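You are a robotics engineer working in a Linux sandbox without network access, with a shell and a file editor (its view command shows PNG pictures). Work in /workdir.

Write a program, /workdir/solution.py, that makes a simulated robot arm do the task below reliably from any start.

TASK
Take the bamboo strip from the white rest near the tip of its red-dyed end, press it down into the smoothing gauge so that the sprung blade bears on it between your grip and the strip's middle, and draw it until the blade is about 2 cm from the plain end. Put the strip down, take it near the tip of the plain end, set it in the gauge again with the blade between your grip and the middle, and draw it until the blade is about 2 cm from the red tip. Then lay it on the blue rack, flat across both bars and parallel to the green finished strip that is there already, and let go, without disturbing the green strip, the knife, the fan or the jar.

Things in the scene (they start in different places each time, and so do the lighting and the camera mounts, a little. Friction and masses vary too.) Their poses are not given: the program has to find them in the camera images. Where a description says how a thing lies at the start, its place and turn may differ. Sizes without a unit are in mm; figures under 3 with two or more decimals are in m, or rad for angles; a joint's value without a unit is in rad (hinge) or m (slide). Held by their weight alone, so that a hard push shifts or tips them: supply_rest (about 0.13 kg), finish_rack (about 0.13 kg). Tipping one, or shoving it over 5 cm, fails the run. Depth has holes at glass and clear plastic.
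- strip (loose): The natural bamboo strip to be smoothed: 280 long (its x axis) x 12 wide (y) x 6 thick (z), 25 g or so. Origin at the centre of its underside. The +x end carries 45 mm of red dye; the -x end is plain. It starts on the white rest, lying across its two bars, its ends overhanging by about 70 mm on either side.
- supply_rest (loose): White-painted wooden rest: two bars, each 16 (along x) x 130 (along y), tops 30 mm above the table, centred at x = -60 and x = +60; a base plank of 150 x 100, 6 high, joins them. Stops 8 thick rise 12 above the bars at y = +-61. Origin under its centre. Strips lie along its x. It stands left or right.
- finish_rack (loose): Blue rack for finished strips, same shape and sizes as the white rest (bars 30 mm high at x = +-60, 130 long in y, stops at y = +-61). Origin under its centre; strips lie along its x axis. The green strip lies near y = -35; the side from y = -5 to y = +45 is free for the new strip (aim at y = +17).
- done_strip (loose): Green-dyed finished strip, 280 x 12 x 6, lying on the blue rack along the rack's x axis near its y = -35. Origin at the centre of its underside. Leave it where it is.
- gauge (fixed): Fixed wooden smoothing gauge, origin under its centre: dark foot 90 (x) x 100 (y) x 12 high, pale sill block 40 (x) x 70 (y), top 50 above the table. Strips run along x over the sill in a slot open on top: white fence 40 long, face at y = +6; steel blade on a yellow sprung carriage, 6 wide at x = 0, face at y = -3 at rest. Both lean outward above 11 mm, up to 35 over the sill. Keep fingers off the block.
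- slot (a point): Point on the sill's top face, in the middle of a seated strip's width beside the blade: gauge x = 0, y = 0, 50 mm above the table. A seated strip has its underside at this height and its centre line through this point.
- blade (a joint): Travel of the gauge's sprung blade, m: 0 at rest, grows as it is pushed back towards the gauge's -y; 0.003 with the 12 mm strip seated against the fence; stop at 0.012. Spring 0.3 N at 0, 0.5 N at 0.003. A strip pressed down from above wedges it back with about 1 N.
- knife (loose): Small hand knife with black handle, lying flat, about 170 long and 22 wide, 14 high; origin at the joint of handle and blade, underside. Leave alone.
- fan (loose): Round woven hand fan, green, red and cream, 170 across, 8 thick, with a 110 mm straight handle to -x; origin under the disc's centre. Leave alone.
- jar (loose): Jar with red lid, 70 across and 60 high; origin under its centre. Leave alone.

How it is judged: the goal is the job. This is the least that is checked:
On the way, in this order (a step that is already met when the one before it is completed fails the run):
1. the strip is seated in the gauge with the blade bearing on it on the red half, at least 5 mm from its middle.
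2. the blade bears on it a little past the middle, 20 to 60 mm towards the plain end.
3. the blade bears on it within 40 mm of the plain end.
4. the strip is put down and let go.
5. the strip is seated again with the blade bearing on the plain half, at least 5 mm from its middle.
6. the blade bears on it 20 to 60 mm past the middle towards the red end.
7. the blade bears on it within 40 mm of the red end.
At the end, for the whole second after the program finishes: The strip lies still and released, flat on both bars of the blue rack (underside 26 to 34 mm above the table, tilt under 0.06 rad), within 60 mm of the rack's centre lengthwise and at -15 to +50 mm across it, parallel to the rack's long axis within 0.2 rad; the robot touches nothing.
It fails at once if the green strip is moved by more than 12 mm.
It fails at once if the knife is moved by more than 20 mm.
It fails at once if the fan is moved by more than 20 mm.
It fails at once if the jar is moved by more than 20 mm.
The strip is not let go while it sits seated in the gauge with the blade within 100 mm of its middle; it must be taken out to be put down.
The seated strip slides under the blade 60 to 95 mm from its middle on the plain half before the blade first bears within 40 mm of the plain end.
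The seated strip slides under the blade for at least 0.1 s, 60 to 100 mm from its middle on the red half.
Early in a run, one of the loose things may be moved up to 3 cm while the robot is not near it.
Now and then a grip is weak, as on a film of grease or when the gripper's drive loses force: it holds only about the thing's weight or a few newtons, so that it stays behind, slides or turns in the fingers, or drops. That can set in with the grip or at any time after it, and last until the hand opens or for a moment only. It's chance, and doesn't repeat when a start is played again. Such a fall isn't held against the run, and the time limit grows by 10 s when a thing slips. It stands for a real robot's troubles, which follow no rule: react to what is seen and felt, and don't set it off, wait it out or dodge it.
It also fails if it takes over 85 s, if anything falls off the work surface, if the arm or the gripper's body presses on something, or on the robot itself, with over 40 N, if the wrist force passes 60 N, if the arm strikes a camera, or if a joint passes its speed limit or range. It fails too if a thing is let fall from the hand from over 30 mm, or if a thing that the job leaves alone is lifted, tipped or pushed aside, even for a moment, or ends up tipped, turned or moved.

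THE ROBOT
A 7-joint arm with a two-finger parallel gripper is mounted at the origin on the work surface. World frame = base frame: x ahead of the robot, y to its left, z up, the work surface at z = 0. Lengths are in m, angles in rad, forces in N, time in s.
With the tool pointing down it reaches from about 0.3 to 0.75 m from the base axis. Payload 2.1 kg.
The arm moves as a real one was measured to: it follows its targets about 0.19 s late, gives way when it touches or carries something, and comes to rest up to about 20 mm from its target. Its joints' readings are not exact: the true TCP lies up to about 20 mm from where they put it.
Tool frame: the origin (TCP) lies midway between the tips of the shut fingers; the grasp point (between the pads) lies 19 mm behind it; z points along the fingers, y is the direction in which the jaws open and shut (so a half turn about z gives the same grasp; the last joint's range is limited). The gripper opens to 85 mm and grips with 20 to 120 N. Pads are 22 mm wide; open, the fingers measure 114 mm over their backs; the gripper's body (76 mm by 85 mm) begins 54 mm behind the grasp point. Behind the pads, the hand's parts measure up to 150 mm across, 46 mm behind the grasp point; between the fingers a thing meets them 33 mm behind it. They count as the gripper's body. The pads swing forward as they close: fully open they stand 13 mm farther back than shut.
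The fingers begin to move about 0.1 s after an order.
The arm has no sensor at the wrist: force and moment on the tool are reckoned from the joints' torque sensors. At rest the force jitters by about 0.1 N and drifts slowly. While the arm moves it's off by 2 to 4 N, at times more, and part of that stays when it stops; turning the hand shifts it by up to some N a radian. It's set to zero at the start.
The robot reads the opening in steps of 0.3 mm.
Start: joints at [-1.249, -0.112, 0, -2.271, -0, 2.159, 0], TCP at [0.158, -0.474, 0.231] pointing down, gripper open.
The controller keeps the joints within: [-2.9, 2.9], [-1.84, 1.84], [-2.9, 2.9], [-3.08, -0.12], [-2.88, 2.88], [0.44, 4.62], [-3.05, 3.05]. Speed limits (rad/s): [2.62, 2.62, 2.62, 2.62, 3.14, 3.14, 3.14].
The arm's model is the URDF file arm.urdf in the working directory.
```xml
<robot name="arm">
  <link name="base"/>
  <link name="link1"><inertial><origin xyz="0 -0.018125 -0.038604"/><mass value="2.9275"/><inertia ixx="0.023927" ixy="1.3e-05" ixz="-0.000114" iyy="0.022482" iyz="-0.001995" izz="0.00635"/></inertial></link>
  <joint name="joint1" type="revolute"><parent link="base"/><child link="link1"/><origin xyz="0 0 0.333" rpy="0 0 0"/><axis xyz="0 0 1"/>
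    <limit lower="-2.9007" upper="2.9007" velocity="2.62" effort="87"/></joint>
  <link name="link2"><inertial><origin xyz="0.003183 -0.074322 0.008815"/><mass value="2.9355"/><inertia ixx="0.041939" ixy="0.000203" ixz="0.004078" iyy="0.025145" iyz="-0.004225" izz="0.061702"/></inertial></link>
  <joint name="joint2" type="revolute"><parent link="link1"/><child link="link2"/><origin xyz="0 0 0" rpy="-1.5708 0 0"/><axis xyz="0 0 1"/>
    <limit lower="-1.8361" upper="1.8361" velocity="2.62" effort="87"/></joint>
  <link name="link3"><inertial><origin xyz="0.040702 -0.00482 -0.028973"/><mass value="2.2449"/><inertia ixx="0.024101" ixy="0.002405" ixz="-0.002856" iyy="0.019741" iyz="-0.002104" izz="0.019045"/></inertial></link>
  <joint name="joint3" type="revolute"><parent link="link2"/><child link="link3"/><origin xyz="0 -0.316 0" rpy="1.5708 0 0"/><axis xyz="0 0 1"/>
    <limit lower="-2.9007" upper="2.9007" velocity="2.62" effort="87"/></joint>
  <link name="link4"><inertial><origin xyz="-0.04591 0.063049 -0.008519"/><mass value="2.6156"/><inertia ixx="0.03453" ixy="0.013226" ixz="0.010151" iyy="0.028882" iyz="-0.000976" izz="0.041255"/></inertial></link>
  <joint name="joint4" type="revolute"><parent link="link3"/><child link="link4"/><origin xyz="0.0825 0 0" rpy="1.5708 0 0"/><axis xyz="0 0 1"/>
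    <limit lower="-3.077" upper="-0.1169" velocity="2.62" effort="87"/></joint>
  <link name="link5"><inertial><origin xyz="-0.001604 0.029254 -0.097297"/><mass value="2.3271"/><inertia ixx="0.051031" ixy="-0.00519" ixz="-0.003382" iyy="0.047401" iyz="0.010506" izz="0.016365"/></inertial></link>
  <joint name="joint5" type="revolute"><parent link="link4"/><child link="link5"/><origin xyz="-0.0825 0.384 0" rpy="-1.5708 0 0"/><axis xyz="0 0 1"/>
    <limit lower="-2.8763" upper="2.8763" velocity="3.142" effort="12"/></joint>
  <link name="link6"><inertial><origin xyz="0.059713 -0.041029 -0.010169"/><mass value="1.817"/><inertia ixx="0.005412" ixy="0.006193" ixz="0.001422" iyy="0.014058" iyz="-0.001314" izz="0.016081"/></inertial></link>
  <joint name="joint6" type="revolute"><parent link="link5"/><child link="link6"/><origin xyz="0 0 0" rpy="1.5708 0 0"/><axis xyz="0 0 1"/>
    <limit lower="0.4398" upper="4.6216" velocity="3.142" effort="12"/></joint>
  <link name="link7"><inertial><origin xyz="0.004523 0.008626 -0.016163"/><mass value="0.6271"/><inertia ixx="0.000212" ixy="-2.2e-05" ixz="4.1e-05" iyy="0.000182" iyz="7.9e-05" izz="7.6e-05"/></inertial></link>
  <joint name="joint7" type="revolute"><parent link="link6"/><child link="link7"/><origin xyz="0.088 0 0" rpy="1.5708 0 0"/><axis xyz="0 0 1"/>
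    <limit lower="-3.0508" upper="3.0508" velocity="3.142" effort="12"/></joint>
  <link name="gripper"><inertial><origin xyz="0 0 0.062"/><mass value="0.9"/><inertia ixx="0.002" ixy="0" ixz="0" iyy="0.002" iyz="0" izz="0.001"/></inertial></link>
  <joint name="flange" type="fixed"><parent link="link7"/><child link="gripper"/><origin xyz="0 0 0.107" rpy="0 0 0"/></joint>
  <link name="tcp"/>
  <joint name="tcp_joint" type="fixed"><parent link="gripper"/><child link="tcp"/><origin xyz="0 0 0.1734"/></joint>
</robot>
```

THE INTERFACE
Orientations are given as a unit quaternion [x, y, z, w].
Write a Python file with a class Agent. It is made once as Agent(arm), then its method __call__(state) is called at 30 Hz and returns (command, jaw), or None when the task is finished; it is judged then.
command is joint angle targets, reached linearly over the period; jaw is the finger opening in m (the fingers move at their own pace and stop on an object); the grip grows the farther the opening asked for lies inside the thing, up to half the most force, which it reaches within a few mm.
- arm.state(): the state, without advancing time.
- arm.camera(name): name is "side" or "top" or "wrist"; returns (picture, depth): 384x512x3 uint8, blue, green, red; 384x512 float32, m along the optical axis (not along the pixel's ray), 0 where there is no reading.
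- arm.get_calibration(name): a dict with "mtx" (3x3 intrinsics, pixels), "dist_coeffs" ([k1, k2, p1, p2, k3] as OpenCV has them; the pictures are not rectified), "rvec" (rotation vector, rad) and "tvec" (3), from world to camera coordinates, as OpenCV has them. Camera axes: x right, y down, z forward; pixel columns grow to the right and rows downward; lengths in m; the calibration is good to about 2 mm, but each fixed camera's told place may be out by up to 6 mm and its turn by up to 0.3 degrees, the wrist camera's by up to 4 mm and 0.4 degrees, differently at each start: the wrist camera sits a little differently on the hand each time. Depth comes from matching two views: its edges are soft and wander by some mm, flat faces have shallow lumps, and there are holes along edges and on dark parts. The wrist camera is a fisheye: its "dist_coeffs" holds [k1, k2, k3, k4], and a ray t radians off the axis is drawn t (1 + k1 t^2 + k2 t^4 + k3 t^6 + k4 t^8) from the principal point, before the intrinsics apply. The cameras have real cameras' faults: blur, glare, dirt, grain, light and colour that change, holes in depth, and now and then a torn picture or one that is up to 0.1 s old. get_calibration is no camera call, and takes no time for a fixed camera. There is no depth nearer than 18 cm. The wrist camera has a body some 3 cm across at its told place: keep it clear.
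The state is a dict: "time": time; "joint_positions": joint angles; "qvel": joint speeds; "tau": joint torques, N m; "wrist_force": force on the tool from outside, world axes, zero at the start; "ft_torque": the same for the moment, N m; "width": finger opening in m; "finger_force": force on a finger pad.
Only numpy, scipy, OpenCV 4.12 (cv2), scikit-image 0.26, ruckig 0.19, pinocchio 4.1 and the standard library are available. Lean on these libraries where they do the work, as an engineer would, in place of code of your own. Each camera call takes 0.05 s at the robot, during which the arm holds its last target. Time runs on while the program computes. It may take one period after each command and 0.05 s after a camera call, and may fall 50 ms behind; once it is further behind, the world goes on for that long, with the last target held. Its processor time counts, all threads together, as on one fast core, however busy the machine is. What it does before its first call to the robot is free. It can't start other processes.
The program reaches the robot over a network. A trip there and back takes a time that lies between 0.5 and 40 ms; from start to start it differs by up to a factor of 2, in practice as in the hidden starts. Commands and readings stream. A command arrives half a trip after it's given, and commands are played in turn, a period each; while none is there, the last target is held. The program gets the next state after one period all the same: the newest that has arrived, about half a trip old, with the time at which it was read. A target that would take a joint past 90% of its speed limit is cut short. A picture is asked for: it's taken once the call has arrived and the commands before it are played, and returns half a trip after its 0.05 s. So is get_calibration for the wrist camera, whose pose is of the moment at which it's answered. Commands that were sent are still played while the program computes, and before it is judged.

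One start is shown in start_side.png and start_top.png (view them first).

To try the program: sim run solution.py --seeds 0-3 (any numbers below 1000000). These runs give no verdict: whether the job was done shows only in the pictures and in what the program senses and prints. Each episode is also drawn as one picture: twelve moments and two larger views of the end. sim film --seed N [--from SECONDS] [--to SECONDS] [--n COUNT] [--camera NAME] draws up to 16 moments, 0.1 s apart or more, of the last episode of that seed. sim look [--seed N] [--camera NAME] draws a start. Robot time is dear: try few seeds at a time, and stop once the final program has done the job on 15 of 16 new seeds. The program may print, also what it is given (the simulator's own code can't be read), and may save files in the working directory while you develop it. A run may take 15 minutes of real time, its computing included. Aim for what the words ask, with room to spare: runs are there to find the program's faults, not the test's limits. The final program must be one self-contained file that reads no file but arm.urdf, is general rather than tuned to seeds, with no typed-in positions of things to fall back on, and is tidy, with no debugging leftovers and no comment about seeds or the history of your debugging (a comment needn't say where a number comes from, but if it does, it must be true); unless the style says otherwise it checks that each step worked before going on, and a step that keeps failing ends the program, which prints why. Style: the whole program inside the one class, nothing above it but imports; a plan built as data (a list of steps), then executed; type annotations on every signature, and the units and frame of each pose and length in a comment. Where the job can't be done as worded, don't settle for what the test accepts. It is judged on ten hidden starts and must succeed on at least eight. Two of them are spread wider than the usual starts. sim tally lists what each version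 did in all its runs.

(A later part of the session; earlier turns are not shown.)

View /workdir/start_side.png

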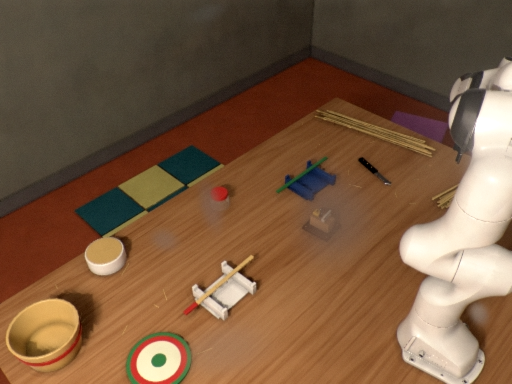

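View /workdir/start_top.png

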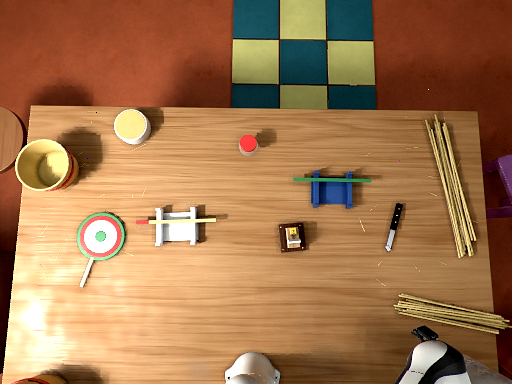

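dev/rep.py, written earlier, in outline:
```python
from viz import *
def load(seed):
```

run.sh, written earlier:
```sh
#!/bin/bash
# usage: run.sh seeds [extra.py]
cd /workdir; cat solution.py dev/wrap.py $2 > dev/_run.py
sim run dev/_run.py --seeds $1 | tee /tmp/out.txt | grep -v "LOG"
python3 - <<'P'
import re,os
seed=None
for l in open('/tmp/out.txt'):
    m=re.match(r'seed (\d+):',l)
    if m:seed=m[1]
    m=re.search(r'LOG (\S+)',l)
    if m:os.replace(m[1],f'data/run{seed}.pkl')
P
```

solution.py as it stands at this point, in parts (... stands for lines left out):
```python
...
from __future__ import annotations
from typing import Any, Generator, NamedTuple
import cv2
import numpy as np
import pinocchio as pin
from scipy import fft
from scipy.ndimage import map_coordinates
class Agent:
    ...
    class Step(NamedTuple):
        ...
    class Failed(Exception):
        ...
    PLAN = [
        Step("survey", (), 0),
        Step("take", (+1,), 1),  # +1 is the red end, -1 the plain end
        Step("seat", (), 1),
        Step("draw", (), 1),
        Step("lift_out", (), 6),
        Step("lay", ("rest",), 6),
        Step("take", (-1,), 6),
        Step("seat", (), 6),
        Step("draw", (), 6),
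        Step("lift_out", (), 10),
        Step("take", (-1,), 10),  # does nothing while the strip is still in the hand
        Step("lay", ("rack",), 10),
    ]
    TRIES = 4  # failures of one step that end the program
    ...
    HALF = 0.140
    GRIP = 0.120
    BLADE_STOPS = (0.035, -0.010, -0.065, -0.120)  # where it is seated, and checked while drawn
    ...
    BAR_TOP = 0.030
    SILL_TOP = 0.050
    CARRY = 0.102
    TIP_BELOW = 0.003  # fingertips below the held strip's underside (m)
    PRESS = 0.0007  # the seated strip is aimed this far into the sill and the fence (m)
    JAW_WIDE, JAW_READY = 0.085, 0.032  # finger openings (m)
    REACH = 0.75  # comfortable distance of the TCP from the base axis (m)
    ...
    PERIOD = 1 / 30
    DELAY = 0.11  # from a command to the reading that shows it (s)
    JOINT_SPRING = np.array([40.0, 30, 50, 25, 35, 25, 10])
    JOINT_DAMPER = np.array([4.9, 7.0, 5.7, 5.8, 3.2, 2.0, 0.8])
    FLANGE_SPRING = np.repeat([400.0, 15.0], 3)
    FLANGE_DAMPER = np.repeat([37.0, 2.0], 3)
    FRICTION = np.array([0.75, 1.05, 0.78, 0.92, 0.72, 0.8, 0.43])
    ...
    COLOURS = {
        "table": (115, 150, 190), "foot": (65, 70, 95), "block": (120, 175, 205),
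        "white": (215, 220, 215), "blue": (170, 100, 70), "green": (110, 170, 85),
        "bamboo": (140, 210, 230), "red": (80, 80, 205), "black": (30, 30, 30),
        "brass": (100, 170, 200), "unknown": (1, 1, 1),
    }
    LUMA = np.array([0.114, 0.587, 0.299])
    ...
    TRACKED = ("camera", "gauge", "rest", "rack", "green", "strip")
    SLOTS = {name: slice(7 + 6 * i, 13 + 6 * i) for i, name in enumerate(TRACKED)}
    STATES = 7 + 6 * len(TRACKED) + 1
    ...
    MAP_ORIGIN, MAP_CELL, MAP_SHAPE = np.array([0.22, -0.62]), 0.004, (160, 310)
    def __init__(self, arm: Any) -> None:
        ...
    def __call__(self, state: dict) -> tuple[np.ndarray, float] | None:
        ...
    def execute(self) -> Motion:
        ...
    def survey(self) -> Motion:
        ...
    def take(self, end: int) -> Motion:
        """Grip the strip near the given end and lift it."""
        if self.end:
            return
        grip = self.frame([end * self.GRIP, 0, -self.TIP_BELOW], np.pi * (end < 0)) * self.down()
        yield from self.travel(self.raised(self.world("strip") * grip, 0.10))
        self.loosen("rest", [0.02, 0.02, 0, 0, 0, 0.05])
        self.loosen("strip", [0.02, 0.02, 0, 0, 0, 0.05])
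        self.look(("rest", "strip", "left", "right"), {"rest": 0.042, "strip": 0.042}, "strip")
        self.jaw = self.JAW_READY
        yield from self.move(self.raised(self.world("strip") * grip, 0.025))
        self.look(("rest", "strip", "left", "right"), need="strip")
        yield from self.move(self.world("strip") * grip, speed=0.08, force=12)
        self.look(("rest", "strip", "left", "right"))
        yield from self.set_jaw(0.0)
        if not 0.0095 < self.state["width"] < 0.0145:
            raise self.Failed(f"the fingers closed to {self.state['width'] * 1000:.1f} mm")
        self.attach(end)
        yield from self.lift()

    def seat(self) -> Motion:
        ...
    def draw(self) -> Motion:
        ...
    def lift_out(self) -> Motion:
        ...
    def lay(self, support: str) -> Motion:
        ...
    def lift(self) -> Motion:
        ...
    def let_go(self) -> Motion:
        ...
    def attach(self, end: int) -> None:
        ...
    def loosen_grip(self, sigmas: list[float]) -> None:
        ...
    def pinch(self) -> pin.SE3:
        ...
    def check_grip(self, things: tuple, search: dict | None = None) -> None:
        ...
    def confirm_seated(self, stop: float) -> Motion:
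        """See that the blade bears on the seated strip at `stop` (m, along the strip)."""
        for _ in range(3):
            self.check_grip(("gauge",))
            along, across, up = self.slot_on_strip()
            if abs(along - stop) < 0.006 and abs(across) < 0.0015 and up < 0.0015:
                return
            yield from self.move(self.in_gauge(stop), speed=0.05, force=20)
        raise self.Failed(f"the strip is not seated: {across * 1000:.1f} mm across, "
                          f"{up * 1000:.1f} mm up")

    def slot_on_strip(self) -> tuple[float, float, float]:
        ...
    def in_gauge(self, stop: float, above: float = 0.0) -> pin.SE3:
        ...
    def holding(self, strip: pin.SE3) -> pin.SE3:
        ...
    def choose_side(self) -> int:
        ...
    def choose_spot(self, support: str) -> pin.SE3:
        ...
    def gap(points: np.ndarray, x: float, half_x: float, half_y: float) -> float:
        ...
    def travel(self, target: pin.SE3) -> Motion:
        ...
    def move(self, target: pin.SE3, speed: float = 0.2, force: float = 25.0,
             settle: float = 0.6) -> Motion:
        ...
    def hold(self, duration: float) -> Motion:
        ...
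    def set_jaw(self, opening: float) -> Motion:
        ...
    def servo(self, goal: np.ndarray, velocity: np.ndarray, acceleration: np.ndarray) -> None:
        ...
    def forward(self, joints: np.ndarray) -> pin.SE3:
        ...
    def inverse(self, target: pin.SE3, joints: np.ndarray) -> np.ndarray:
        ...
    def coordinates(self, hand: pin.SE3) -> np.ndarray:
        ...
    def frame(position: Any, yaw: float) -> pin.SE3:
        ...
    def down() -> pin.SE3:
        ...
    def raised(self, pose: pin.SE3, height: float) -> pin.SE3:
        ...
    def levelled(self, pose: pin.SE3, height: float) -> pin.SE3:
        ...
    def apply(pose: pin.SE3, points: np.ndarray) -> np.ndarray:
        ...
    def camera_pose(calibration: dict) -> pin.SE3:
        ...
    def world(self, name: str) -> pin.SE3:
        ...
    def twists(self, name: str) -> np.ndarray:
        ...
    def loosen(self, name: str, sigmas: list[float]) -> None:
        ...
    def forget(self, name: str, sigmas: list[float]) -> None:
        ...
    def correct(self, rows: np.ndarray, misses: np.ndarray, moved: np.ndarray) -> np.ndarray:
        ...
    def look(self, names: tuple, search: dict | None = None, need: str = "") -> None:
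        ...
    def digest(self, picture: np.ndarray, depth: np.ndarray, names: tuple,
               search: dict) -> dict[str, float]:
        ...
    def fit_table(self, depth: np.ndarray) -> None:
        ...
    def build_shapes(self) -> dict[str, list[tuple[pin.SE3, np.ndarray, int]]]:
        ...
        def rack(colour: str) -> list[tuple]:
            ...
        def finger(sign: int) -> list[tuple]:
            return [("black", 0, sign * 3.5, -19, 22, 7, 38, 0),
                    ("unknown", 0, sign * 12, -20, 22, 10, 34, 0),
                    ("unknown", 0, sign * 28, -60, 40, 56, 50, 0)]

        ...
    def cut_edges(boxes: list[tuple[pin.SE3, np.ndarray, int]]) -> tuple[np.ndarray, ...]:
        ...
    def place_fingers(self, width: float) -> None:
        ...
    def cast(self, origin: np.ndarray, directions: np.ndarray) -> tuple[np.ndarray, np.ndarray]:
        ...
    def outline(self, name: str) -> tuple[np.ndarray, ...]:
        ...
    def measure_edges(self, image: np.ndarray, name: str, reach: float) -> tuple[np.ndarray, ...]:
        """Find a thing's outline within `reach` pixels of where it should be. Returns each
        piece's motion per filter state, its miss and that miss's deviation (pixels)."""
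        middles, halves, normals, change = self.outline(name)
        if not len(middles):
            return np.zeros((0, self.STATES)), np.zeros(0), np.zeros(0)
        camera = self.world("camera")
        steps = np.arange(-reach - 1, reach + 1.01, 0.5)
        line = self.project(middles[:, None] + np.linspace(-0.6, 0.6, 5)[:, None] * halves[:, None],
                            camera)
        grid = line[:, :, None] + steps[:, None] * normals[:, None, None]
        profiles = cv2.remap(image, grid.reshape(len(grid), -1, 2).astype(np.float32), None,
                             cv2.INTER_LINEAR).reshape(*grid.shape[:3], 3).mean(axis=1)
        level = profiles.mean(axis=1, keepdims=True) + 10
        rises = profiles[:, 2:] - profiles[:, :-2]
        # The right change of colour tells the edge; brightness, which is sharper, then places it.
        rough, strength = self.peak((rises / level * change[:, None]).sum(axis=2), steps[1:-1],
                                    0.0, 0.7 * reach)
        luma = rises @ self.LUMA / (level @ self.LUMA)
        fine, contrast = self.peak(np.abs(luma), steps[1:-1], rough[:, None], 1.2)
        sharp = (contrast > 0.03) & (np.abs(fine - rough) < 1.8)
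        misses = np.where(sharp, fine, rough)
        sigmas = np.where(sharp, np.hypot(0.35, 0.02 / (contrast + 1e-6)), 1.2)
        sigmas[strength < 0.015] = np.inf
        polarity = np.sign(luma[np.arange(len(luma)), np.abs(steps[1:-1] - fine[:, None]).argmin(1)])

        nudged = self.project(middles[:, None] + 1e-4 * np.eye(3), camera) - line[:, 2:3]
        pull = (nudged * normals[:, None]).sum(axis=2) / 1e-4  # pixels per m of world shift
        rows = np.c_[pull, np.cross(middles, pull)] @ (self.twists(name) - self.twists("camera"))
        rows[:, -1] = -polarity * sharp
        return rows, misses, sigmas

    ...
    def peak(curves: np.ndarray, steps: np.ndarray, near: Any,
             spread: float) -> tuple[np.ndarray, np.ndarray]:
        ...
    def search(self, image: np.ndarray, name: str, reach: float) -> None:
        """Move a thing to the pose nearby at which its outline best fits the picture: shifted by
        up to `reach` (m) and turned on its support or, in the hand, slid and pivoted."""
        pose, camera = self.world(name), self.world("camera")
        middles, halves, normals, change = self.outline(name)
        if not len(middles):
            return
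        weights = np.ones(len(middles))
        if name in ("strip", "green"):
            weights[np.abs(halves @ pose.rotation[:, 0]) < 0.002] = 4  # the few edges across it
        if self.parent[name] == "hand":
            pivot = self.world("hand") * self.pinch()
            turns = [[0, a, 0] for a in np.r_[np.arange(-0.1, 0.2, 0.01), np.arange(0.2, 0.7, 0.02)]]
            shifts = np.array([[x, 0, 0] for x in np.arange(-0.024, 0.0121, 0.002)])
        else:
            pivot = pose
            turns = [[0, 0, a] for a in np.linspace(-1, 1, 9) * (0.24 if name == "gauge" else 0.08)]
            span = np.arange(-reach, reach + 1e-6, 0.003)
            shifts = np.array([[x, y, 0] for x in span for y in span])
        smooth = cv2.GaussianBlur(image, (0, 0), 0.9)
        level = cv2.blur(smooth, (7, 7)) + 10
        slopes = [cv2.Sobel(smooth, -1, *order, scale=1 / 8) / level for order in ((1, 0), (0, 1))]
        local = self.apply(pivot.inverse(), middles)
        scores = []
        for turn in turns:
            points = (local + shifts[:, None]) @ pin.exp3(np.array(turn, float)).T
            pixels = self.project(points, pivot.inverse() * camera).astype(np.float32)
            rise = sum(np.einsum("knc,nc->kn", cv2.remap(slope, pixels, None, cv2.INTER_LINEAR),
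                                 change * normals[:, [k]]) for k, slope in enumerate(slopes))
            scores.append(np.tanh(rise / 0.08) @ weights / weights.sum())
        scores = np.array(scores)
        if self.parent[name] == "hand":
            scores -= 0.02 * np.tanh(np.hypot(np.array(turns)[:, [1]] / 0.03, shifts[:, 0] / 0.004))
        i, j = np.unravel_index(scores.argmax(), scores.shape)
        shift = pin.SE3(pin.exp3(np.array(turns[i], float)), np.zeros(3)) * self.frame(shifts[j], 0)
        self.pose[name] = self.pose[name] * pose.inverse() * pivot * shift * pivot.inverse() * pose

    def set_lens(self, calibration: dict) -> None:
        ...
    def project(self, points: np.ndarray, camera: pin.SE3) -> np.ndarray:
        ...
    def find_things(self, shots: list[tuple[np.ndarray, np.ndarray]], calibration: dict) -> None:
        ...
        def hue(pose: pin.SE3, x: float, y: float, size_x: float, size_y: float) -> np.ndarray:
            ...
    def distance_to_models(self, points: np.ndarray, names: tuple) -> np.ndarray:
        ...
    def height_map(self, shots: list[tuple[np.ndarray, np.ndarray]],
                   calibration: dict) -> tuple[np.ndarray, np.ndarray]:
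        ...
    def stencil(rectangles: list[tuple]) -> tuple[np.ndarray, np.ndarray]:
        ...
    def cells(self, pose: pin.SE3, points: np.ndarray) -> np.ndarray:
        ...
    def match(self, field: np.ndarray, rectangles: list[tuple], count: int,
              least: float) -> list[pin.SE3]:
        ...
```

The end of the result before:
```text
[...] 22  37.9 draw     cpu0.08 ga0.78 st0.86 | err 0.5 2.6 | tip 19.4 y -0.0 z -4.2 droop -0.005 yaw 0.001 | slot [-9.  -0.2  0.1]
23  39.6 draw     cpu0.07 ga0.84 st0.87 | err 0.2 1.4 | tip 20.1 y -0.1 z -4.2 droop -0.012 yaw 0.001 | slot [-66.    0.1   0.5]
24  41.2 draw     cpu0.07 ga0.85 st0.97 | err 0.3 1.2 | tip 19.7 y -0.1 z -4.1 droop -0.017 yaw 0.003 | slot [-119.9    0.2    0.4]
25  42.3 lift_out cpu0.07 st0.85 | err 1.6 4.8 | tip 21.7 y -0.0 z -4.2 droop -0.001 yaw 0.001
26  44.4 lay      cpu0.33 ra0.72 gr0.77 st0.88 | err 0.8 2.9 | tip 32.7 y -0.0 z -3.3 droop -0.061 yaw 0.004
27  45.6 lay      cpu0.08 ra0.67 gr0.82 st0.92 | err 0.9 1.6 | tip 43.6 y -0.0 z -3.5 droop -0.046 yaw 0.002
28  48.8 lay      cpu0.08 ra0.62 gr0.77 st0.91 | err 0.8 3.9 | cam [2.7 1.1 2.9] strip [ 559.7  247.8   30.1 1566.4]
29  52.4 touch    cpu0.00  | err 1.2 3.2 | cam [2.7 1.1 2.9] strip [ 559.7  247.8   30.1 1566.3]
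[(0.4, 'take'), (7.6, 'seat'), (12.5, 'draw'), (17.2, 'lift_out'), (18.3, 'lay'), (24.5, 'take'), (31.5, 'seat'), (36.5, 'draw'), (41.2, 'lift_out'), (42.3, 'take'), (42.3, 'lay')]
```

```bash
cd /workdir; python3 dev/rep.py 3 7 10 18 22 25 26 27 28 >/dev/null
```

View /workdir/m.png

View /workdir/pics/film_15_3.png

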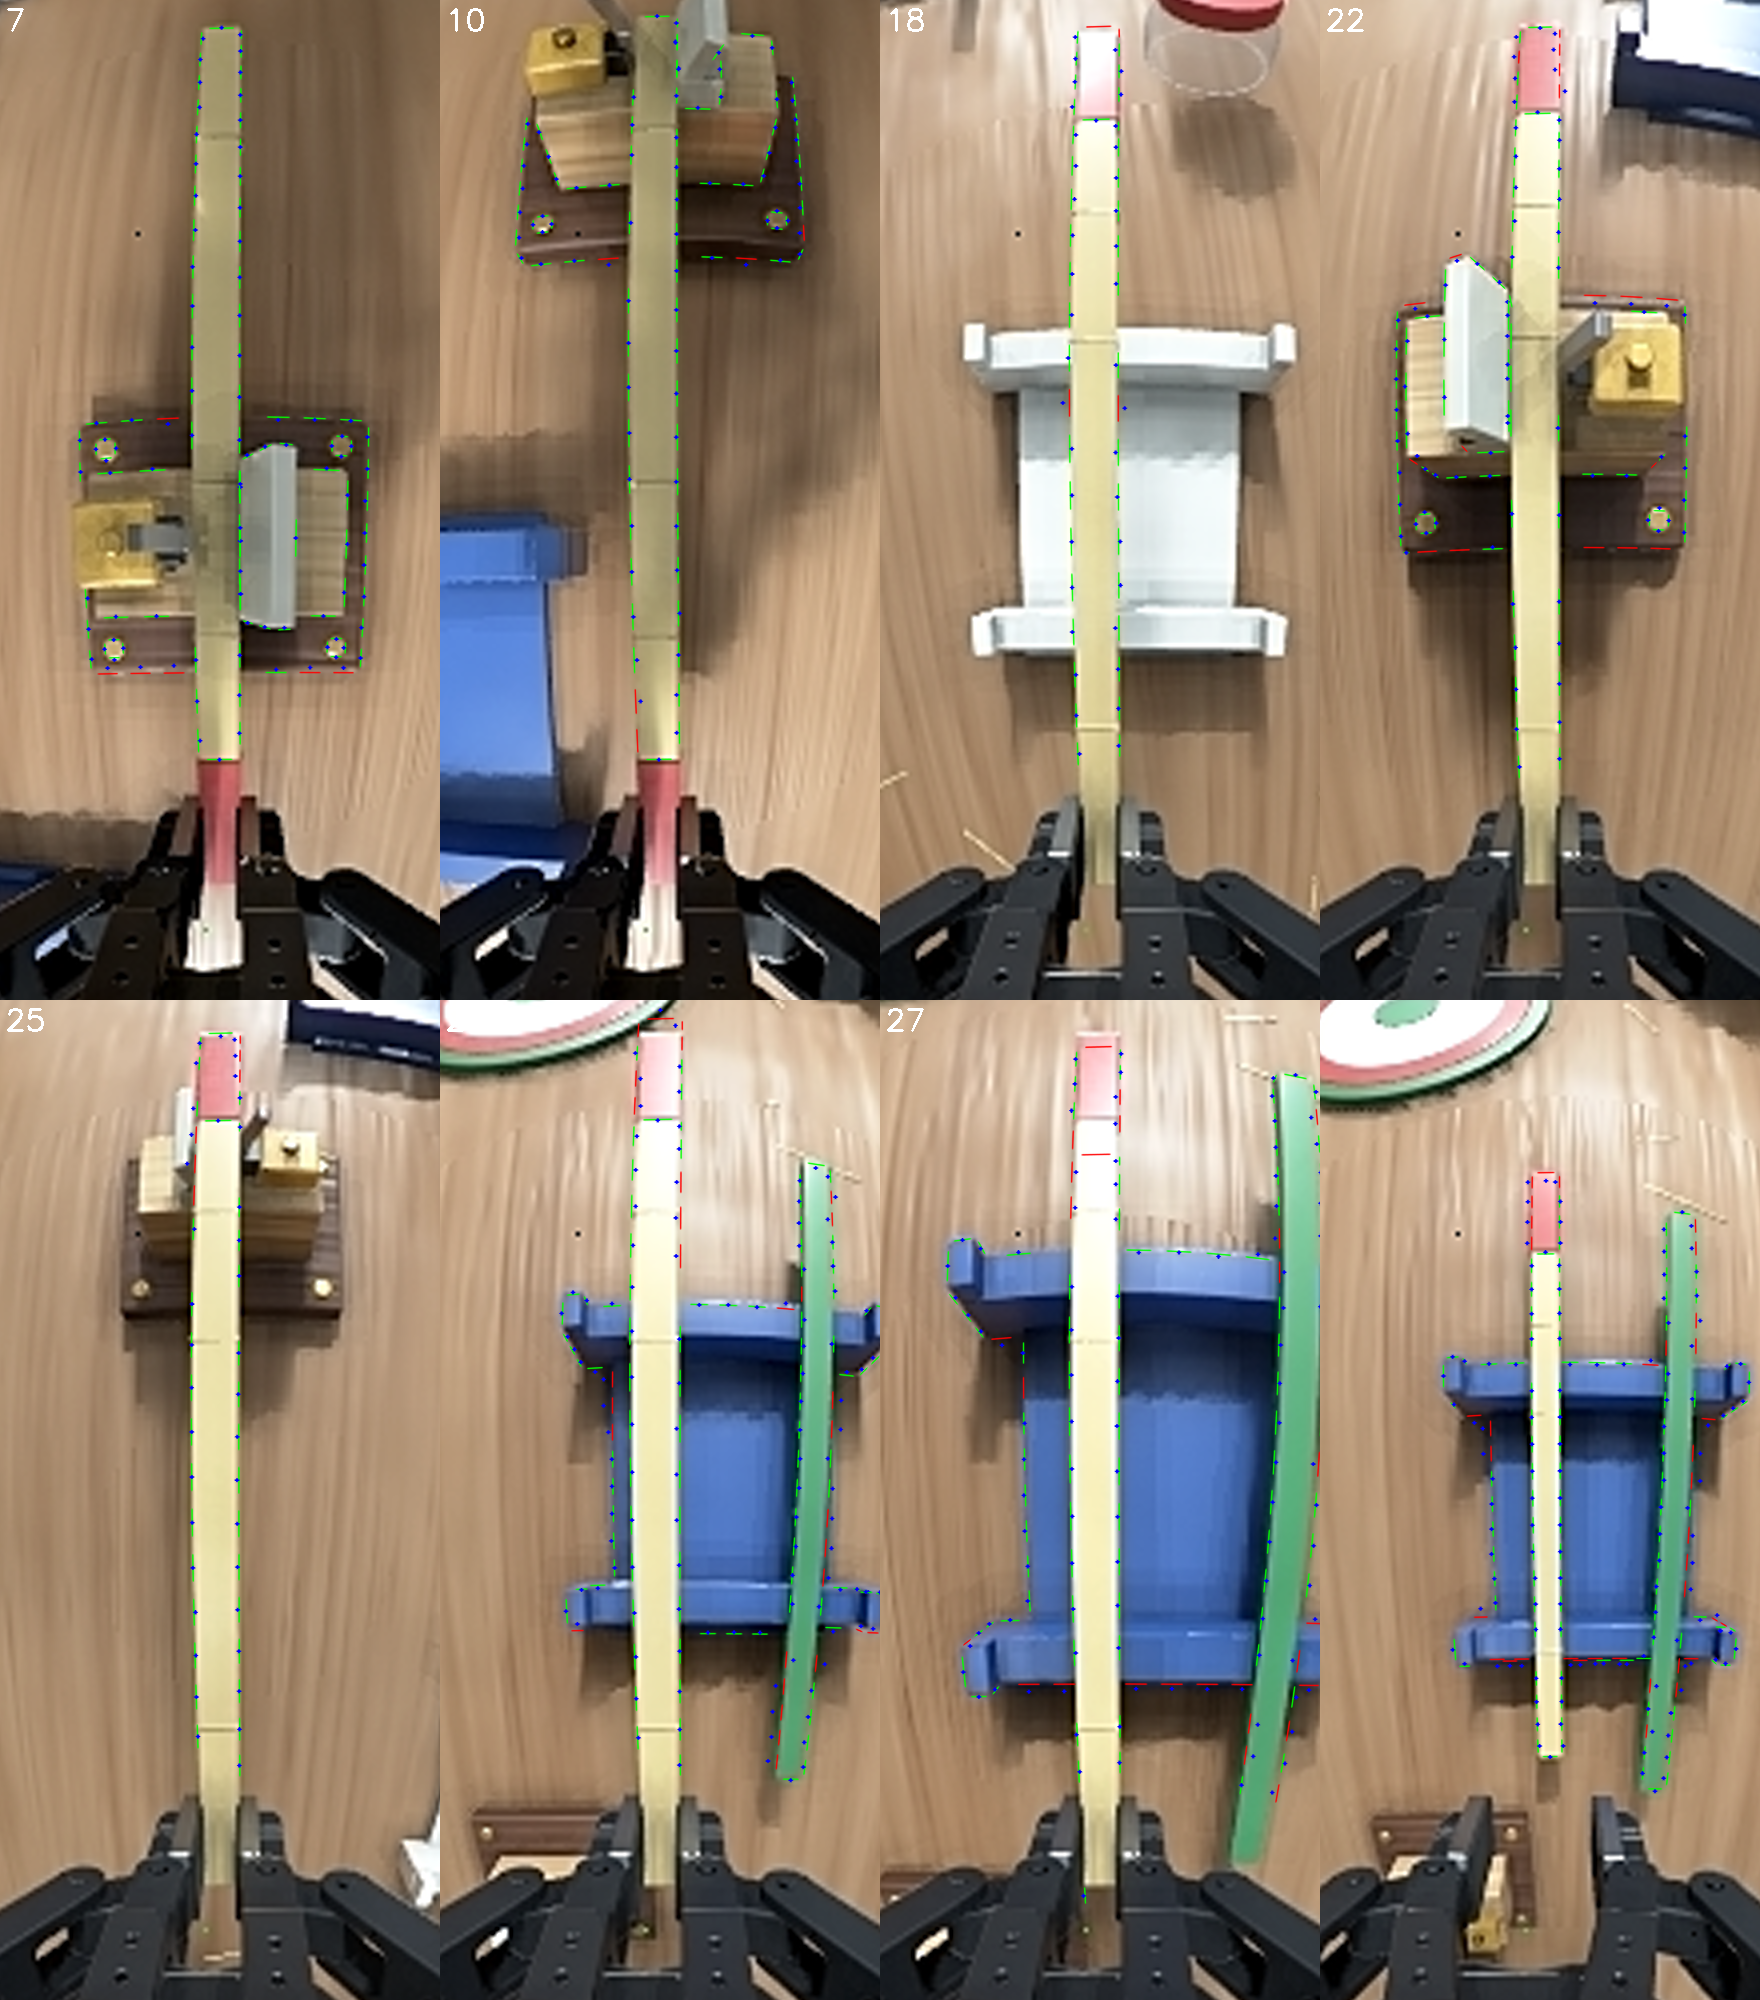

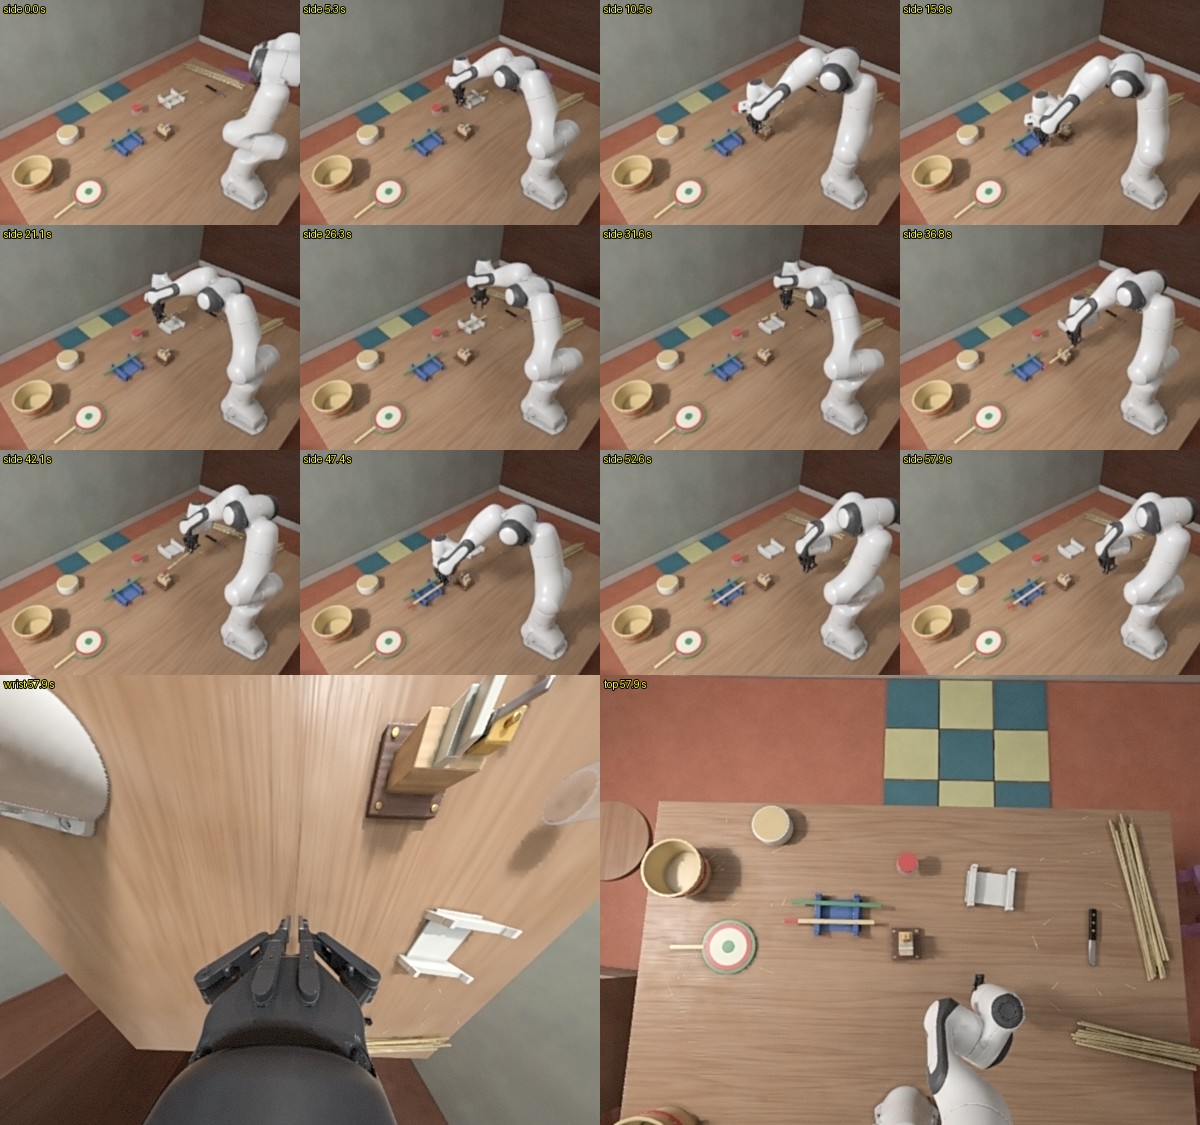

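```bash
cd /workdir; cat > dev/fz.py <<'E'
from rep import *
R,A=load(sys.argv[1]);t0,t1=float(sys.argv[2]),float(sys.argv[3]);st=int(sys.argv[4]) if len(sys.argv)>4 else 4
for l in R['log'][::st]:
    if t0<l['time']<t1:
        L=[k for k in R['looks'] if k['t']<=l['time']][-1];put(A,L['post']);A.seen=l['joint_positions'];H=A.world('hand')
        print('%.2f %s'%(l['time'],l['tag']),(H.translation*1e3).round(1),(np.array(A.slot_on_strip())*1e3).round(1) if A.end else '','F',l['wrist_force'].round(1),'M',(H.rotation.T@l['ft_torque']).round(2),'w %.1f ff %.1f'%(l['width']*1e3,l['finger_force']))
E
python3 dev/fz.py 3 5.9 18.5
```

```text
5.99 take [ 678.8 -130.2   25.5]  F [-1.  -1.9 -1.7] M [ 0.13 -0.22  0.02] w 31.9 ff 0.0
6.19 take [ 679.1 -129.3   26. ]  F [-0.6 -1.4 -1.3] M [ 0.14 -0.18 -0.01] w 31.9 ff 0.0
6.33 take [ 679.2 -129.3   26.1]  F [-0.7 -1.6 -1.2] M [ 0.13 -0.16 -0.01] w 21.2 ff 0.0
6.46 take [ 679.3 -129.4   26.3]  F [-0.8 -1.5 -0.5] M [ 0.15 -0.17  0.01] w 9.9 ff 59.7
6.59 take [ 679.4 -129.3   26.5]  F [-0.8 -1.5 -0.9] M [ 0.14 -0.15 -0.01] w 9.9 ff 59.7
6.72 take [ 679.4 -129.3   26.6]  F [-1.  -1.2 -1.3] M [ 0.15 -0.13 -0.01] w 9.9 ff 59.7
6.86 take [ 680.9 -129.6   31.1]  F [-2.5 -1.3 -3.2] M [ 0.25 -0.18 -0.08] w 9.9 ff 59.7
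6.99 take [ 681.3 -129.7   44.1]  F [-1.5 -2.7 -2.4] M [ 0.18 -0.21 -0.04] w 9.9 ff 59.7
7.12 take [ 680.5 -129.6   64.1]  F [-1.5 -2.6 -3. ] M [ 0.18 -0.24 -0.03] w 9.9 ff 59.7
7.26 take [ 679.9 -129.6   84.4]  F [-2.2 -2.6 -1.3] M [ 0.21 -0.24 -0.05] w 9.9 ff 59.7
7.39 take [ 679.6 -129.6   97.2]  F [-2.7 -1.8 -1.1] M [ 0.26 -0.18 -0.08] w 9.9 ff 59.7
7.53 take [ 679.4 -129.5   99.6]  F [-2.8 -2.  -2.9] M [ 0.3  -0.22 -0.06] w 9.9 ff 59.7
7.72 seat [ 679.6 -129.2   99.2] [ 271.6 -206.8   53.9] F [-1.9 -2.  -2.1] M [ 0.2  -0.19 -0.05] w 9.9 ff 59.7
7.86 seat [ 679.7 -129.1   99.2] [ 271.5 -206.8   53.9] F [-1.8 -2.1 -1.8] M [ 0.18 -0.21 -0.05] w 9.9 ff 59.7
7.99 seat [ 677.6 -125.8   98.3] [ 267.9 -203.8   53. ] F [-2.3 -1.8 -2. ] M [ 0.22 -0.19 -0.09] w 9.9 ff 59.7
8.12 seat [ 670.2 -116.3   97. ] [ 257.6 -194.2   51.7] F [-2.  -3.  -1.9] M [ 0.18 -0.23 -0.09] w 9.9 ff 59.7
8.26 seat [656.7 -99.9  97. ] [ 239.8 -176.9   51.5] F [-1.2 -2.6 -1.9] M [ 0.11 -0.23 -0.02] w 9.9 ff 59.7
8.39 seat [635.8 -76.5  98. ] [ 214.5 -151.6   52.4] F [-1.6 -3.7 -2.2] M [ 0.16 -0.29 -0.04] w 9.9 ff 59.7
8.53 seat [610.3 -47.7  99.3] [ 183.5 -121.9   53.5] F [-1.5 -2.  -2. ] M [ 0.19 -0.19 -0.05] w 9.9 ff 59.7
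8.66 seat [582.9 -16.2  99.9] [150.  -91.8  53.9] F [-1.8 -1.5 -1.3] M [ 0.18 -0.12 -0.05] w 9.9 ff 59.7
8.79 seat [555.6  14.9  99.6] [117.  -63.6  53.6] F [-2.1 -1.6 -1.2] M [ 0.23 -0.1  -0.07] w 9.9 ff 59.7
8.93 seat [530.8  42.8  99.4] [ 87.5 -39.5  53.3] F [-1.6 -2.  -2.7] M [ 0.22 -0.19 -0.02] w 9.9 ff 59.7
9.06 seat [510.6  65.5  99.7] [ 63.5 -20.9  53.6] F [-2.3 -0.3 -1.3] M [ 0.25  0.01 -0.07] w 9.9 ff 59.7
9.19 seat [496.3  81.7 100.1] [46.5 -8.3 53.9] F [-2.9 -1.3 -1.9] M [ 0.3  -0.1  -0.08] w 9.9 ff 59.7
9.32 seat [488.3  90.7 100.1] [36.9 -1.4 53.9] F [-2.9 -1.  -1.9] M [ 0.28 -0.07 -0.09] w 9.9 ff 59.7
9.46 seat [485.8  93.6  99.6] [33.9  0.7 53.5] F [-2.2 -1.8 -2.6] M [ 0.23 -0.15 -0.07] w 9.9 ff 59.7
9.59 seat [485.9  93.6  99.6] [33.9  0.7 53.4] F [-2.  -2.3 -1.9] M [ 0.22 -0.19 -0.06] w 9.9 ff 59.7
9.72 seat [485.9  93.7  99.6] [33.8  0.6 53.4] F [-1.8 -2.1 -1.8] M [ 0.2  -0.16 -0.06] w 9.9 ff 59.7
9.86 seat [485.9  93.6  99.6] [33.9  0.6 53.5] F [-2.1 -2.  -1.9] M [ 0.22 -0.17 -0.06] w 9.9 ff 59.7
10.06 seat [486.3  94.3  99.5] [40.9  4.1 53.6] F [-2.  -1.9 -1.6] M [ 0.22 -0.15 -0.07] w 9.9 ff 59.7
10.19 seat [486.5  94.4  96.6] [40.9  4.  50.6] F [-1.8 -2.2 -0.8] M [ 0.2  -0.17 -0.05] w 9.9 ff 59.7
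10.32 seat [487.7  95.6  86.4] [39.7  3.3 40.5] F [-2.6 -1.7 -1.8] M [ 0.24 -0.15 -0.1 ] w 9.9 ff 59.7
10.46 seat [490.1  98.6  74.2] [36.8  1.5 28.2] F [-3.8 -2.2 -1.5] M [ 0.3  -0.13 -0.13] w 9.9 ff 59.7
10.59 seat [491.4 101.   67.4] [34.5  0.4 21.4] F [-2.2 -0.8 -2.1] M [ 0.29 -0.11 -0.03] w 9.9 ff 59.7
10.72 seat [491.4 101.2  66.6] [34.3  0.4 20.6] F [-1.8 -1.8 -2. ] M [ 0.26 -0.16 -0.04] w 9.9 ff 59.7
10.86 seat [491.5 101.2  66.8] [34.3  0.2 20.8] F [-1.8 -1.7 -1.6] M [ 0.27 -0.13 -0.03] w 9.9 ff 59.7
11.06 seat [491.6 101.1  67.3] [34.5  0.3 21.5] F [-2.2 -1.8 -1.5] M [ 0.27 -0.15 -0.02] w 9.9 ff 59.7
11.19 seat [491.6 101.1  67.2] [34.5  0.3 21.3] F [-1.8 -1.3 -1.3] M [ 0.25 -0.14 -0.03] w 9.9 ff 59.7
11.32 seat [491.  101.   65.1] [34.6  0.9 19.3] F [-2.  -2.1 -2.4] M [ 0.31 -0.24 -0.01] w 9.9 ff 59.7
11.46 seat [491.5 101.1  60.2] [34.4  0.3 14.3] F [-2.7 -2.1  1.1] M [ 0.37 -0.62 -0.02] w 9.9 ff 60.1
11.59 seat [492.1 101.3  54.7] [34.3 -0.2  8.8] F [-3.2 -2.1 -1.2] M [ 0.41 -0.15 -0.02] w 9.9 ff 59.7
11.72 seat [491.6 101.3  47.3] [34.3  0.2  1.4] F [-2.2 -2.1 -1.8] M [ 0.11 -0.21 -0.15] w 9.9 ff 59.7
11.86 seat [491.7 101.3  44.2] [34.3  0.2 -1.7] F [-3.1 -2.1  1.5] M [ 0.44 -0.39 -0.04] w 9.9 ff 60.1
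11.99 seat [492.1 101.4  45.1] [34.2 -0.2 -0.8] F [-2.4 -2.2  0. ] M [ 0.43 -0.37  0.03] w 9.9 ff 59.9
12.12 seat [492.  101.4  45.4] [34.3 -0.2 -0.5] F [-2.6 -2.2 -0.6] M [ 0.35 -0.35 -0.02] w 9.9 ff 59.9
12.26 seat [492.1 101.3  45.4] [34.3 -0.2 -0.5] F [-2.2 -2.2 -0.5] M [ 0.31 -0.33 -0.02] w 9.9 ff 59.9
12.39 seat [492.  101.3  45.4] [34.3 -0.2 -0.5] F [-2.2 -2.1 -0.6] M [ 0.28 -0.34 -0.05] w 9.9 ff 59.9
12.53 draw [491.9 101.5  45.6] [34.3 -0.2  0.6] F [-2.3 -2.1 -0.7] M [ 0.25 -0.33 -0.04] w 9.9 ff 59.9
12.72 draw [491.9 101.5  45.6] [34.3 -0.2  0.6] F [-2.1 -2.1 -0.8] M [ 0.22 -0.31 -0.06] w 9.9 ff 59.9
12.86 draw [491.8 101.5  45.5] [34.3 -0.   0.6] F [-2.1 -2.2 -0.6] M [ 0.23 -0.38 -0.06] w 9.9 ff 59.9
12.99 draw [491.3 103.1  45.6] [32.7  0.   0.6] F [-2.  -2.5 -1.5] M [ 0.22 -0.47 -0.07] w 9.9 ff 59.9
13.12 draw [490.7 109.   45.9] [26.7  0.   0.9] F [-2.1 -3.8 -0.5] M [ 0.14 -0.43 -0.09] w 9.9 ff 59.8
13.26 draw [490.2 119.   45.8] [16.7  0.1  0.9] F [-2.3 -3.6 -1.6] M [ 0.17 -0.45 -0.09] w 9.9 ff 59.8
13.39 draw [489.7 129.6  45.3] [6.2 0.1 0.4] F [-1.  -2.2 -1.5] M [ 0.11 -0.42 -0.03] w 9.9 ff 59.8
13.53 draw [489.4 137.3  45.2] [-1.5  0.2  0. ] F [-1.2 -1.5 -0.4] M [ 0.16 -0.36 -0.03] w 9.9 ff 59.8
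13.66 draw [489.3 141.7  45.3] [-6.   0.2 -0. ] F [-0.7 -1.6 -0.3] M [ 0.11 -0.37 -0.01] w 9.9 ff 59.8
13.79 draw [489.2 144.1  45.4] [-8.4  0.2 -0. ] F [-2.1 -2.4  0.4] M [ 0.17 -0.4  -0.08] w 9.9 ff 59.8
13.93 draw [488.9 145.1  45.5] [-9.1 -0.   0.9] F [-1.5 -2.  -0.1] M [ 0.1  -0.42 -0.08] w 9.9 ff 59.8
14.12 draw [488.9 145.1  45.5] [-9.1  0.   0.8] F [-1.4 -2.1 -0.2] M [ 0.09 -0.44 -0.11] w 9.9 ff 59.8
14.26 draw [489.  145.7  45.5] [-9.7  0.   0.8] F [-2.  -2.4 -0.6] M [ 0.17 -0.45 -0.06] w 9.9 ff 59.8
14.39 draw [488.9 148.7  45.4] [-12.8   0.    0.6] F [-1.3 -3.8 -0.4] M [ 0.11 -0.55 -0.03] w 9.9 ff 59.9
14.53 draw [488.6 154.4  45.2] [-18.4   0.1   0.4] F [-2.5 -2.2 -0.3] M [ 0.21 -0.47 -0.1 ] w 9.9 ff 59.9
14.66 draw [488.3 162.1  45.2] [-26.1   0.1   0.3] F [-2.5 -2.1 -1. ] M [ 0.22 -0.48 -0.12] w 9.9 ff 59.9
14.79 draw [487.9 171.   45.1] [-35.    0.1   0.1] F [-2.  -3.6 -1. ] M [ 0.16 -0.61 -0.08] w 9.9 ff 59.9
14.93 draw [487.5 180.1  45. ] [-44.2   0.2  -0.1] F [-1.8 -2.9 -0.8] M [ 0.16 -0.53 -0.08] w 9.9 ff 59.9
15.06 draw [487.2 188.5  44.9] [-52.6   0.3  -0.3] F [-2.5 -3.3 -0.4] M [ 0.18 -0.56 -0.11] w 9.9 ff 59.9
15.19 draw [486.9 195.2  44.8] [-59.2   0.4  -0.5] F [-0.8 -2.6  0. ] M [ 0.07 -0.52 -0.07] w 9.9 ff 59.9
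15.32 draw [486.7 199.3  44.8] [-63.3   0.4  -0.6] F [-1.5 -2.3  0.1] M [ 0.1  -0.5  -0.08] w 9.9 ff 59.9
15.46 draw [486.6 200.8  44.8] [-64.9   0.4  -0.6] F [-0.9 -3.1 -0.5] M [ 0.07 -0.58 -0.08] w 9.9 ff 59.8
15.59 draw [486.6 201.3  44.8] [-65.1   0.1   0.8] F [-1.1 -3.1 -0.5] M [ 0.1  -0.52 -0.06] w 9.9 ff 59.8
15.78 draw [486.6 201.3  44.9] [-65.1   0.1   0.9] F [-0.2 -2.8 -0.5] M [ 0.04 -0.5  -0.03] w 9.9 ff 59.8
15.92 draw [486.6 201.7  44.9] [-65.5   0.1   0.9] F [-0.4 -3.4 -0.3] M [ 0.05 -0.59 -0.04] w 9.9 ff 59.8
16.05 draw [486.4 204.6  45.1] [-68.4   0.2   0.9] F [-0.9 -3.7 -1.3] M [ 0.05 -0.63 -0.09] w 9.9 ff 59.8
16.18 draw [486.2 210.2  45.2] [-74.    0.2   0.8] F [-1.4 -3.3  0.1] M [ 0.1  -0.57 -0.08] w 9.9 ff 59.8
16.32 draw [485.8 217.9  44.9] [-81.7   0.3   0.5] F [-1.1 -3.1 -0.3] M [ 0.08 -0.59 -0.07] w 9.9 ff 59.8
16.45 draw [485.4 226.7  44.7] [-90.6   0.4   0. ] F [-2.3 -2.8  0.3] M [ 0.16 -0.56 -0.14] w 9.9 ff 59.9
16.58 draw [485.  235.7  44.7] [-99.6   0.4  -0.2] F [-2.2 -1.4 -1.7] M [ 0.14 -0.55 -0.13] w 9.9 ff 59.9
16.72 draw [484.7 244.   44.9] [-107.9    0.5   -0.3] F [-1.2 -3.5 -0.6] M [ 0.09 -0.63 -0.1 ] w 9.9 ff 59.8
16.85 draw [484.3 250.6  44.9] [-114.5    0.5   -0.5] F [-2.1 -2.5 -1.8] M [ 0.15 -0.62 -0.16] w 9.9 ff 59.8
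16.98 draw [484.1 254.6  44.7] [-118.5    0.6   -0.7] F [-2.1 -1.7 -0.6] M [ 0.14 -0.53 -0.13] w 9.9 ff 59.8
17.12 draw [484.1 256.1  44.6] [-120.     0.6   -0.8] F [-1.1 -2.   0.3] M [ 0.12 -0.51 -0.09] w 9.9 ff 59.8
17.25 lift_out [484.1 256.4  44.6] [-120.2    0.     0.8] F [-1.  -1.1  0.3] M [ 0.09 -0.39 -0.09] w 9.9 ff 59.8
17.45 lift_out [484.2 256.4  44.6] [-120.2    0.     0.9] F [-1.  -1.1  0. ] M [ 0.08 -0.34 -0.09] w 9.9 ff 59.8
17.58 lift_out [484.2 256.7  47.7] [-120.5    0.4    3.7] F [-0.4 -1.8 -1.4] M [-0.   -0.37 -0.12] w 9.9 ff 59.8
17.72 lift_out [484.1 257.2  58.9] [-121.     1.    14.1] F [-0.6 -1.3 -2.7] M [-0.06 -0.11 -0.18] w 9.9 ff 59.7
17.85 lift_out [483.8 257.8  75.9] [-121.6    1.2   30.6] F [-2.1 -0.2 -2. ] M [ 0.24 -0.16 -0.04] w 9.9 ff 59.7
17.98 lift_out [483.4 258.   92. ] [-121.8    1.3   46.6] F [-2.  -2.2 -1. ] M [ 0.2  -0.2  -0.06] w 9.9 ff 59.7
18.12 lift_out [483.8 258.1  99.6] [-121.9    1.    53.8] F [-1.7 -2.7 -0.7] M [ 0.19 -0.23 -0.03] w 9.9 ff 59.7
18.25 lift_out [483.6 257.6  99.5] [-121.4    1.4   53.8] F [-0.9 -3.2 -1.1] M [ 0.12 -0.25 -0.02] w 9.9 ff 59.7
18.45 lay [482.8 256.9  98.4] [-121.5    2.8   47.2] F [ 0.  -3.2 -1.5] M [ 0.07 -0.25  0.02] w 9.9 ff 59.7
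```

```bash
cd /workdir; cat > dev/ed.py <<'E'
s=open('/workdir/solution.py').read()
def rep(a,b,n=1):
    global s
    assert s.count(a)==n,(s.count(a),a)
    s=s.replace(a,b)
def between(a,b,new):
    global s
    i=s.index(a);j=s.index(b,i);s=s[:i]+new+s[j:]
def save():open('/workdir/solution.py','w').write(s)
E
python3 - <<'E'
exec(open('dev/ed.py').read())
rep('("unknown", 0, sign * 28, -60, 40, 56, 50, 0)','("unknown", 0, sign * 30, -57, 40, 56, 38, 0)')
rep('0.0095 < self.state["width"] < 0.0145','0.008 < self.state["width"] < 0.0145')
rep('abs(across) < 0.0015 and up < 0.0015','abs(across) < 0.0015 and up < 0.002')
rep('''        sigmas[strength < 0.015] = np.inf
''','''        sigmas[strength < 0.015] = np.inf
        # Glare can wash the colour out; a clear step in brightness close by then stands in.
        plain, step = self.peak(np.abs(luma), steps[1:-1], 0.0, 1.2)
        washed = (strength < 0.3 * step) & (step > 0.06) & (np.abs(plain) < 1.5)
        misses[washed], sigmas[washed], fine[washed] = plain[washed], 0.6, plain[washed]
''')
rep('''            rise = sum(np.einsum("knc,nc->kn", cv2.remap(slope, pixels, None, cv2.INTER_LINEAR),
                                 change * normals[:, [k]]) for k, slope in enumerate(slopes))
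''','''            outward = sum(cv2.remap(slope, pixels, None, cv2.INTER_LINEAR) * normals[:, [k]]
                          for k, slope in enumerate(slopes))
            rise = np.maximum(np.einsum("knc,nc->kn", outward, change), np.abs(outward @ self.LUMA))
''')
rep("np.arange(-0.1, 0.2, 0.01)","np.arange(-0.05, 0.2, 0.01)")
rep("np.arange(-0.024, 0.0121, 0.002)","np.arange(-0.026, 0.0061, 0.002)")
rep("scores -= 0.02 * np.tanh","scores -= 0.04 * np.tanh")
save()
E
cat > dev/replay.py <<'E'
# re-run each recorded look from its recorded prior with the present code
from rep import *
R,A=load(sys.argv[1]);sel=[int(a) for a in sys.argv[2:]];ims=[];chain=None
for i,L in enumerate(R['looks']):
    put(A,L['pre'])
    if A.end and chain is not None:A.pose['strip']=chain
    sh=A.digest(L['pic'],L['depth'].astype(np.float32),L['names'],L['search']);chain=A.pose['strip'] if A.end else None
    o='%2d %-8s'%(i,L['tag'])+' '.join('%s%.2f'%(k[:2],v) for k,v in sh.items())
    if A.end:
        h=A.pose['strip'];o+=' | tip %.1f droop %.3f'%(h.act(np.array([A.end*.14,0,0]))[0]*1e3,-A.end*h.rotation[2,0])
        if 'gauge' in L['names']:o+=' | slot %s'%(np.array(A.slot_on_strip())*1e3).round(1)
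    else:o+=str((P(A.world('strip'))*1e3).round(1))
    print(o)
    if i in sel:ims.append(overlay(A,L['pic'],L['names'],(195,10,305,260),z=4))
if ims:tile(ims,min(4,len(ims)))
E
OMP_NUM_THREADS=1 python3 dev/replay.py 3; dev/run.sh 8-11
```

```text
 0         [ 660.  -260.    30.  1439.9]
 1 take    re0.92 st0.64 le0.67 ri0.67[ 662.6 -253.2   30.  1442.3]
 2 take    re0.91 st0.86 le0.83 ri0.83[ 664.2 -249.2   30.  1444.7]
 3 take    re0.88 st0.86 le0.83 ri0.83[ 664.4 -248.1   30.  1444.7]
 4 take    st0.98 | tip 20.1 droop 0.004
 5 seat    ga0.85 st0.95 | tip 20.0 droop 0.003 | slot [41.   4.  53.6]
 6 seat    ga0.88 st1.00 | tip 20.0 droop 0.001 | slot [34.6  0.4 21.1]
 7 seat    ga0.90 st1.00 | tip 19.9 droop -0.008 | slot [34.3 -0.2  0.5]
 8 draw    ga0.90 st1.00 | tip 19.8 droop -0.013 | slot [-9.2 -0.   0.8]
 9 draw    ga0.95 st1.00 | tip 19.8 droop -0.021 | slot [-65.2   0.1   0.9]
10 draw    ga0.94 st0.97 | tip 19.6 droop -0.028 | slot [-120.3    0.     0.8]
11 lift_outst0.87 | tip 20.1 droop -0.004
12 lay     re0.98 st0.98 | tip 20.2 droop 0.000
13 lay     re0.98 st0.95 | tip 20.3 droop -0.002
14 lay     re1.00 st0.81[ 667.2 -240.7   30.  1482. ]
15 take    re0.85 st0.92 le0.83 ri0.83[ 665.5 -244.    30.  1482.4]
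16 take    re0.90 st0.90 le0.83 ri0.83[ 665.4 -244.2   30.  1482.6]
17 take    re0.91 st0.86 le1.00 ri0.83[ 665.4 -244.5   30.  1482.2]
18 take    st1.00 | tip 20.5 droop 0.000
19 seat    ga0.88 st0.95 | tip 20.5 droop 0.009 | slot [44.3  0.4 51.3]
20 seat    ga0.83 st0.97 | tip 20.3 droop 0.008 | slot [35.2  0.2 21.6]
21 seat    ga0.87 st0.97 | tip 20.5 droop -0.005 | slot [35.  -0.2  0.8]
22 draw    ga0.88 st0.85 | tip 20.3 droop -0.006 | slot [-9.9 -0.1  0.7]
23 draw    ga0.95 st0.87 | tip 20.7 droop -0.012 | slot [-66.6   0.1   1. ]
24 draw    ga0.98 st1.00 | tip 20.5 droop -0.017 | slot [-120.7    0.2    1. ]
25 lift_outst0.88 | tip 20.5 droop 0.008
26 lay     ra0.79 gr0.89 st1.00 | tip 20.5 droop 0.005
27 lay     ra0.72 gr0.88 st0.98 | tip 20.9 droop 0.002
28 lay     ra0.65 gr0.86 st0.94[ 558.9  222.7   30.  1569.2]
29 touch   [ 559.7  247.8   30.1 1566.3]
seed 8: ran (49.02 s, 0.61 s of it while the program computed)
  peaks (forces smoothed over 0.04 s; joint_speed as a share of its limit): {'wrist_N': 3.88, 'joint_speed': 0.49}
  printed:
    47.6 s: step 11 (lay) failed: the strip does not lie where it was put on the rack
seed 9: ran (40.8 s, 0.56 s of it while the program computed)
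  peaks (forces smoothed over 0.04 s; joint_speed as a share of its limit): {'wrist_N': 3.62, 'joint_speed': 0.49}
  printed:
    39.3 s: step 8 (draw) failed: the strip has slipped: it droops 0.02 rad, its tip is -0 mm past the grip
seed 10: ran (47.94 s, 0.69 s of it while the program computed)
  peaks (forces smoothed over 0.04 s; joint_speed as a share of its limit): {'wrist_N': 3.62, 'joint_speed': 0.5}
  printed:
    46.5 s: done
seed 11: ran (48.53 s, 0.81 s of it while the program computed)
  peaks (forces smoothed over 0.04 s; joint_speed as a share of its limit): {'wrist_N': 3.82, 'joint_speed': 0.51}
  printed:
    47.1 s: done
seed 8 drawn, picture: /workdir/pics/film_19_8.png
seed 9 drawn, picture: /workdir/pics/film_19_9.png
seed 10 drawn, picture: /workdir/pics/film_19_10.png
seed 11 drawn, picture: /workdir/pics/film_19_11.png
4 run
```

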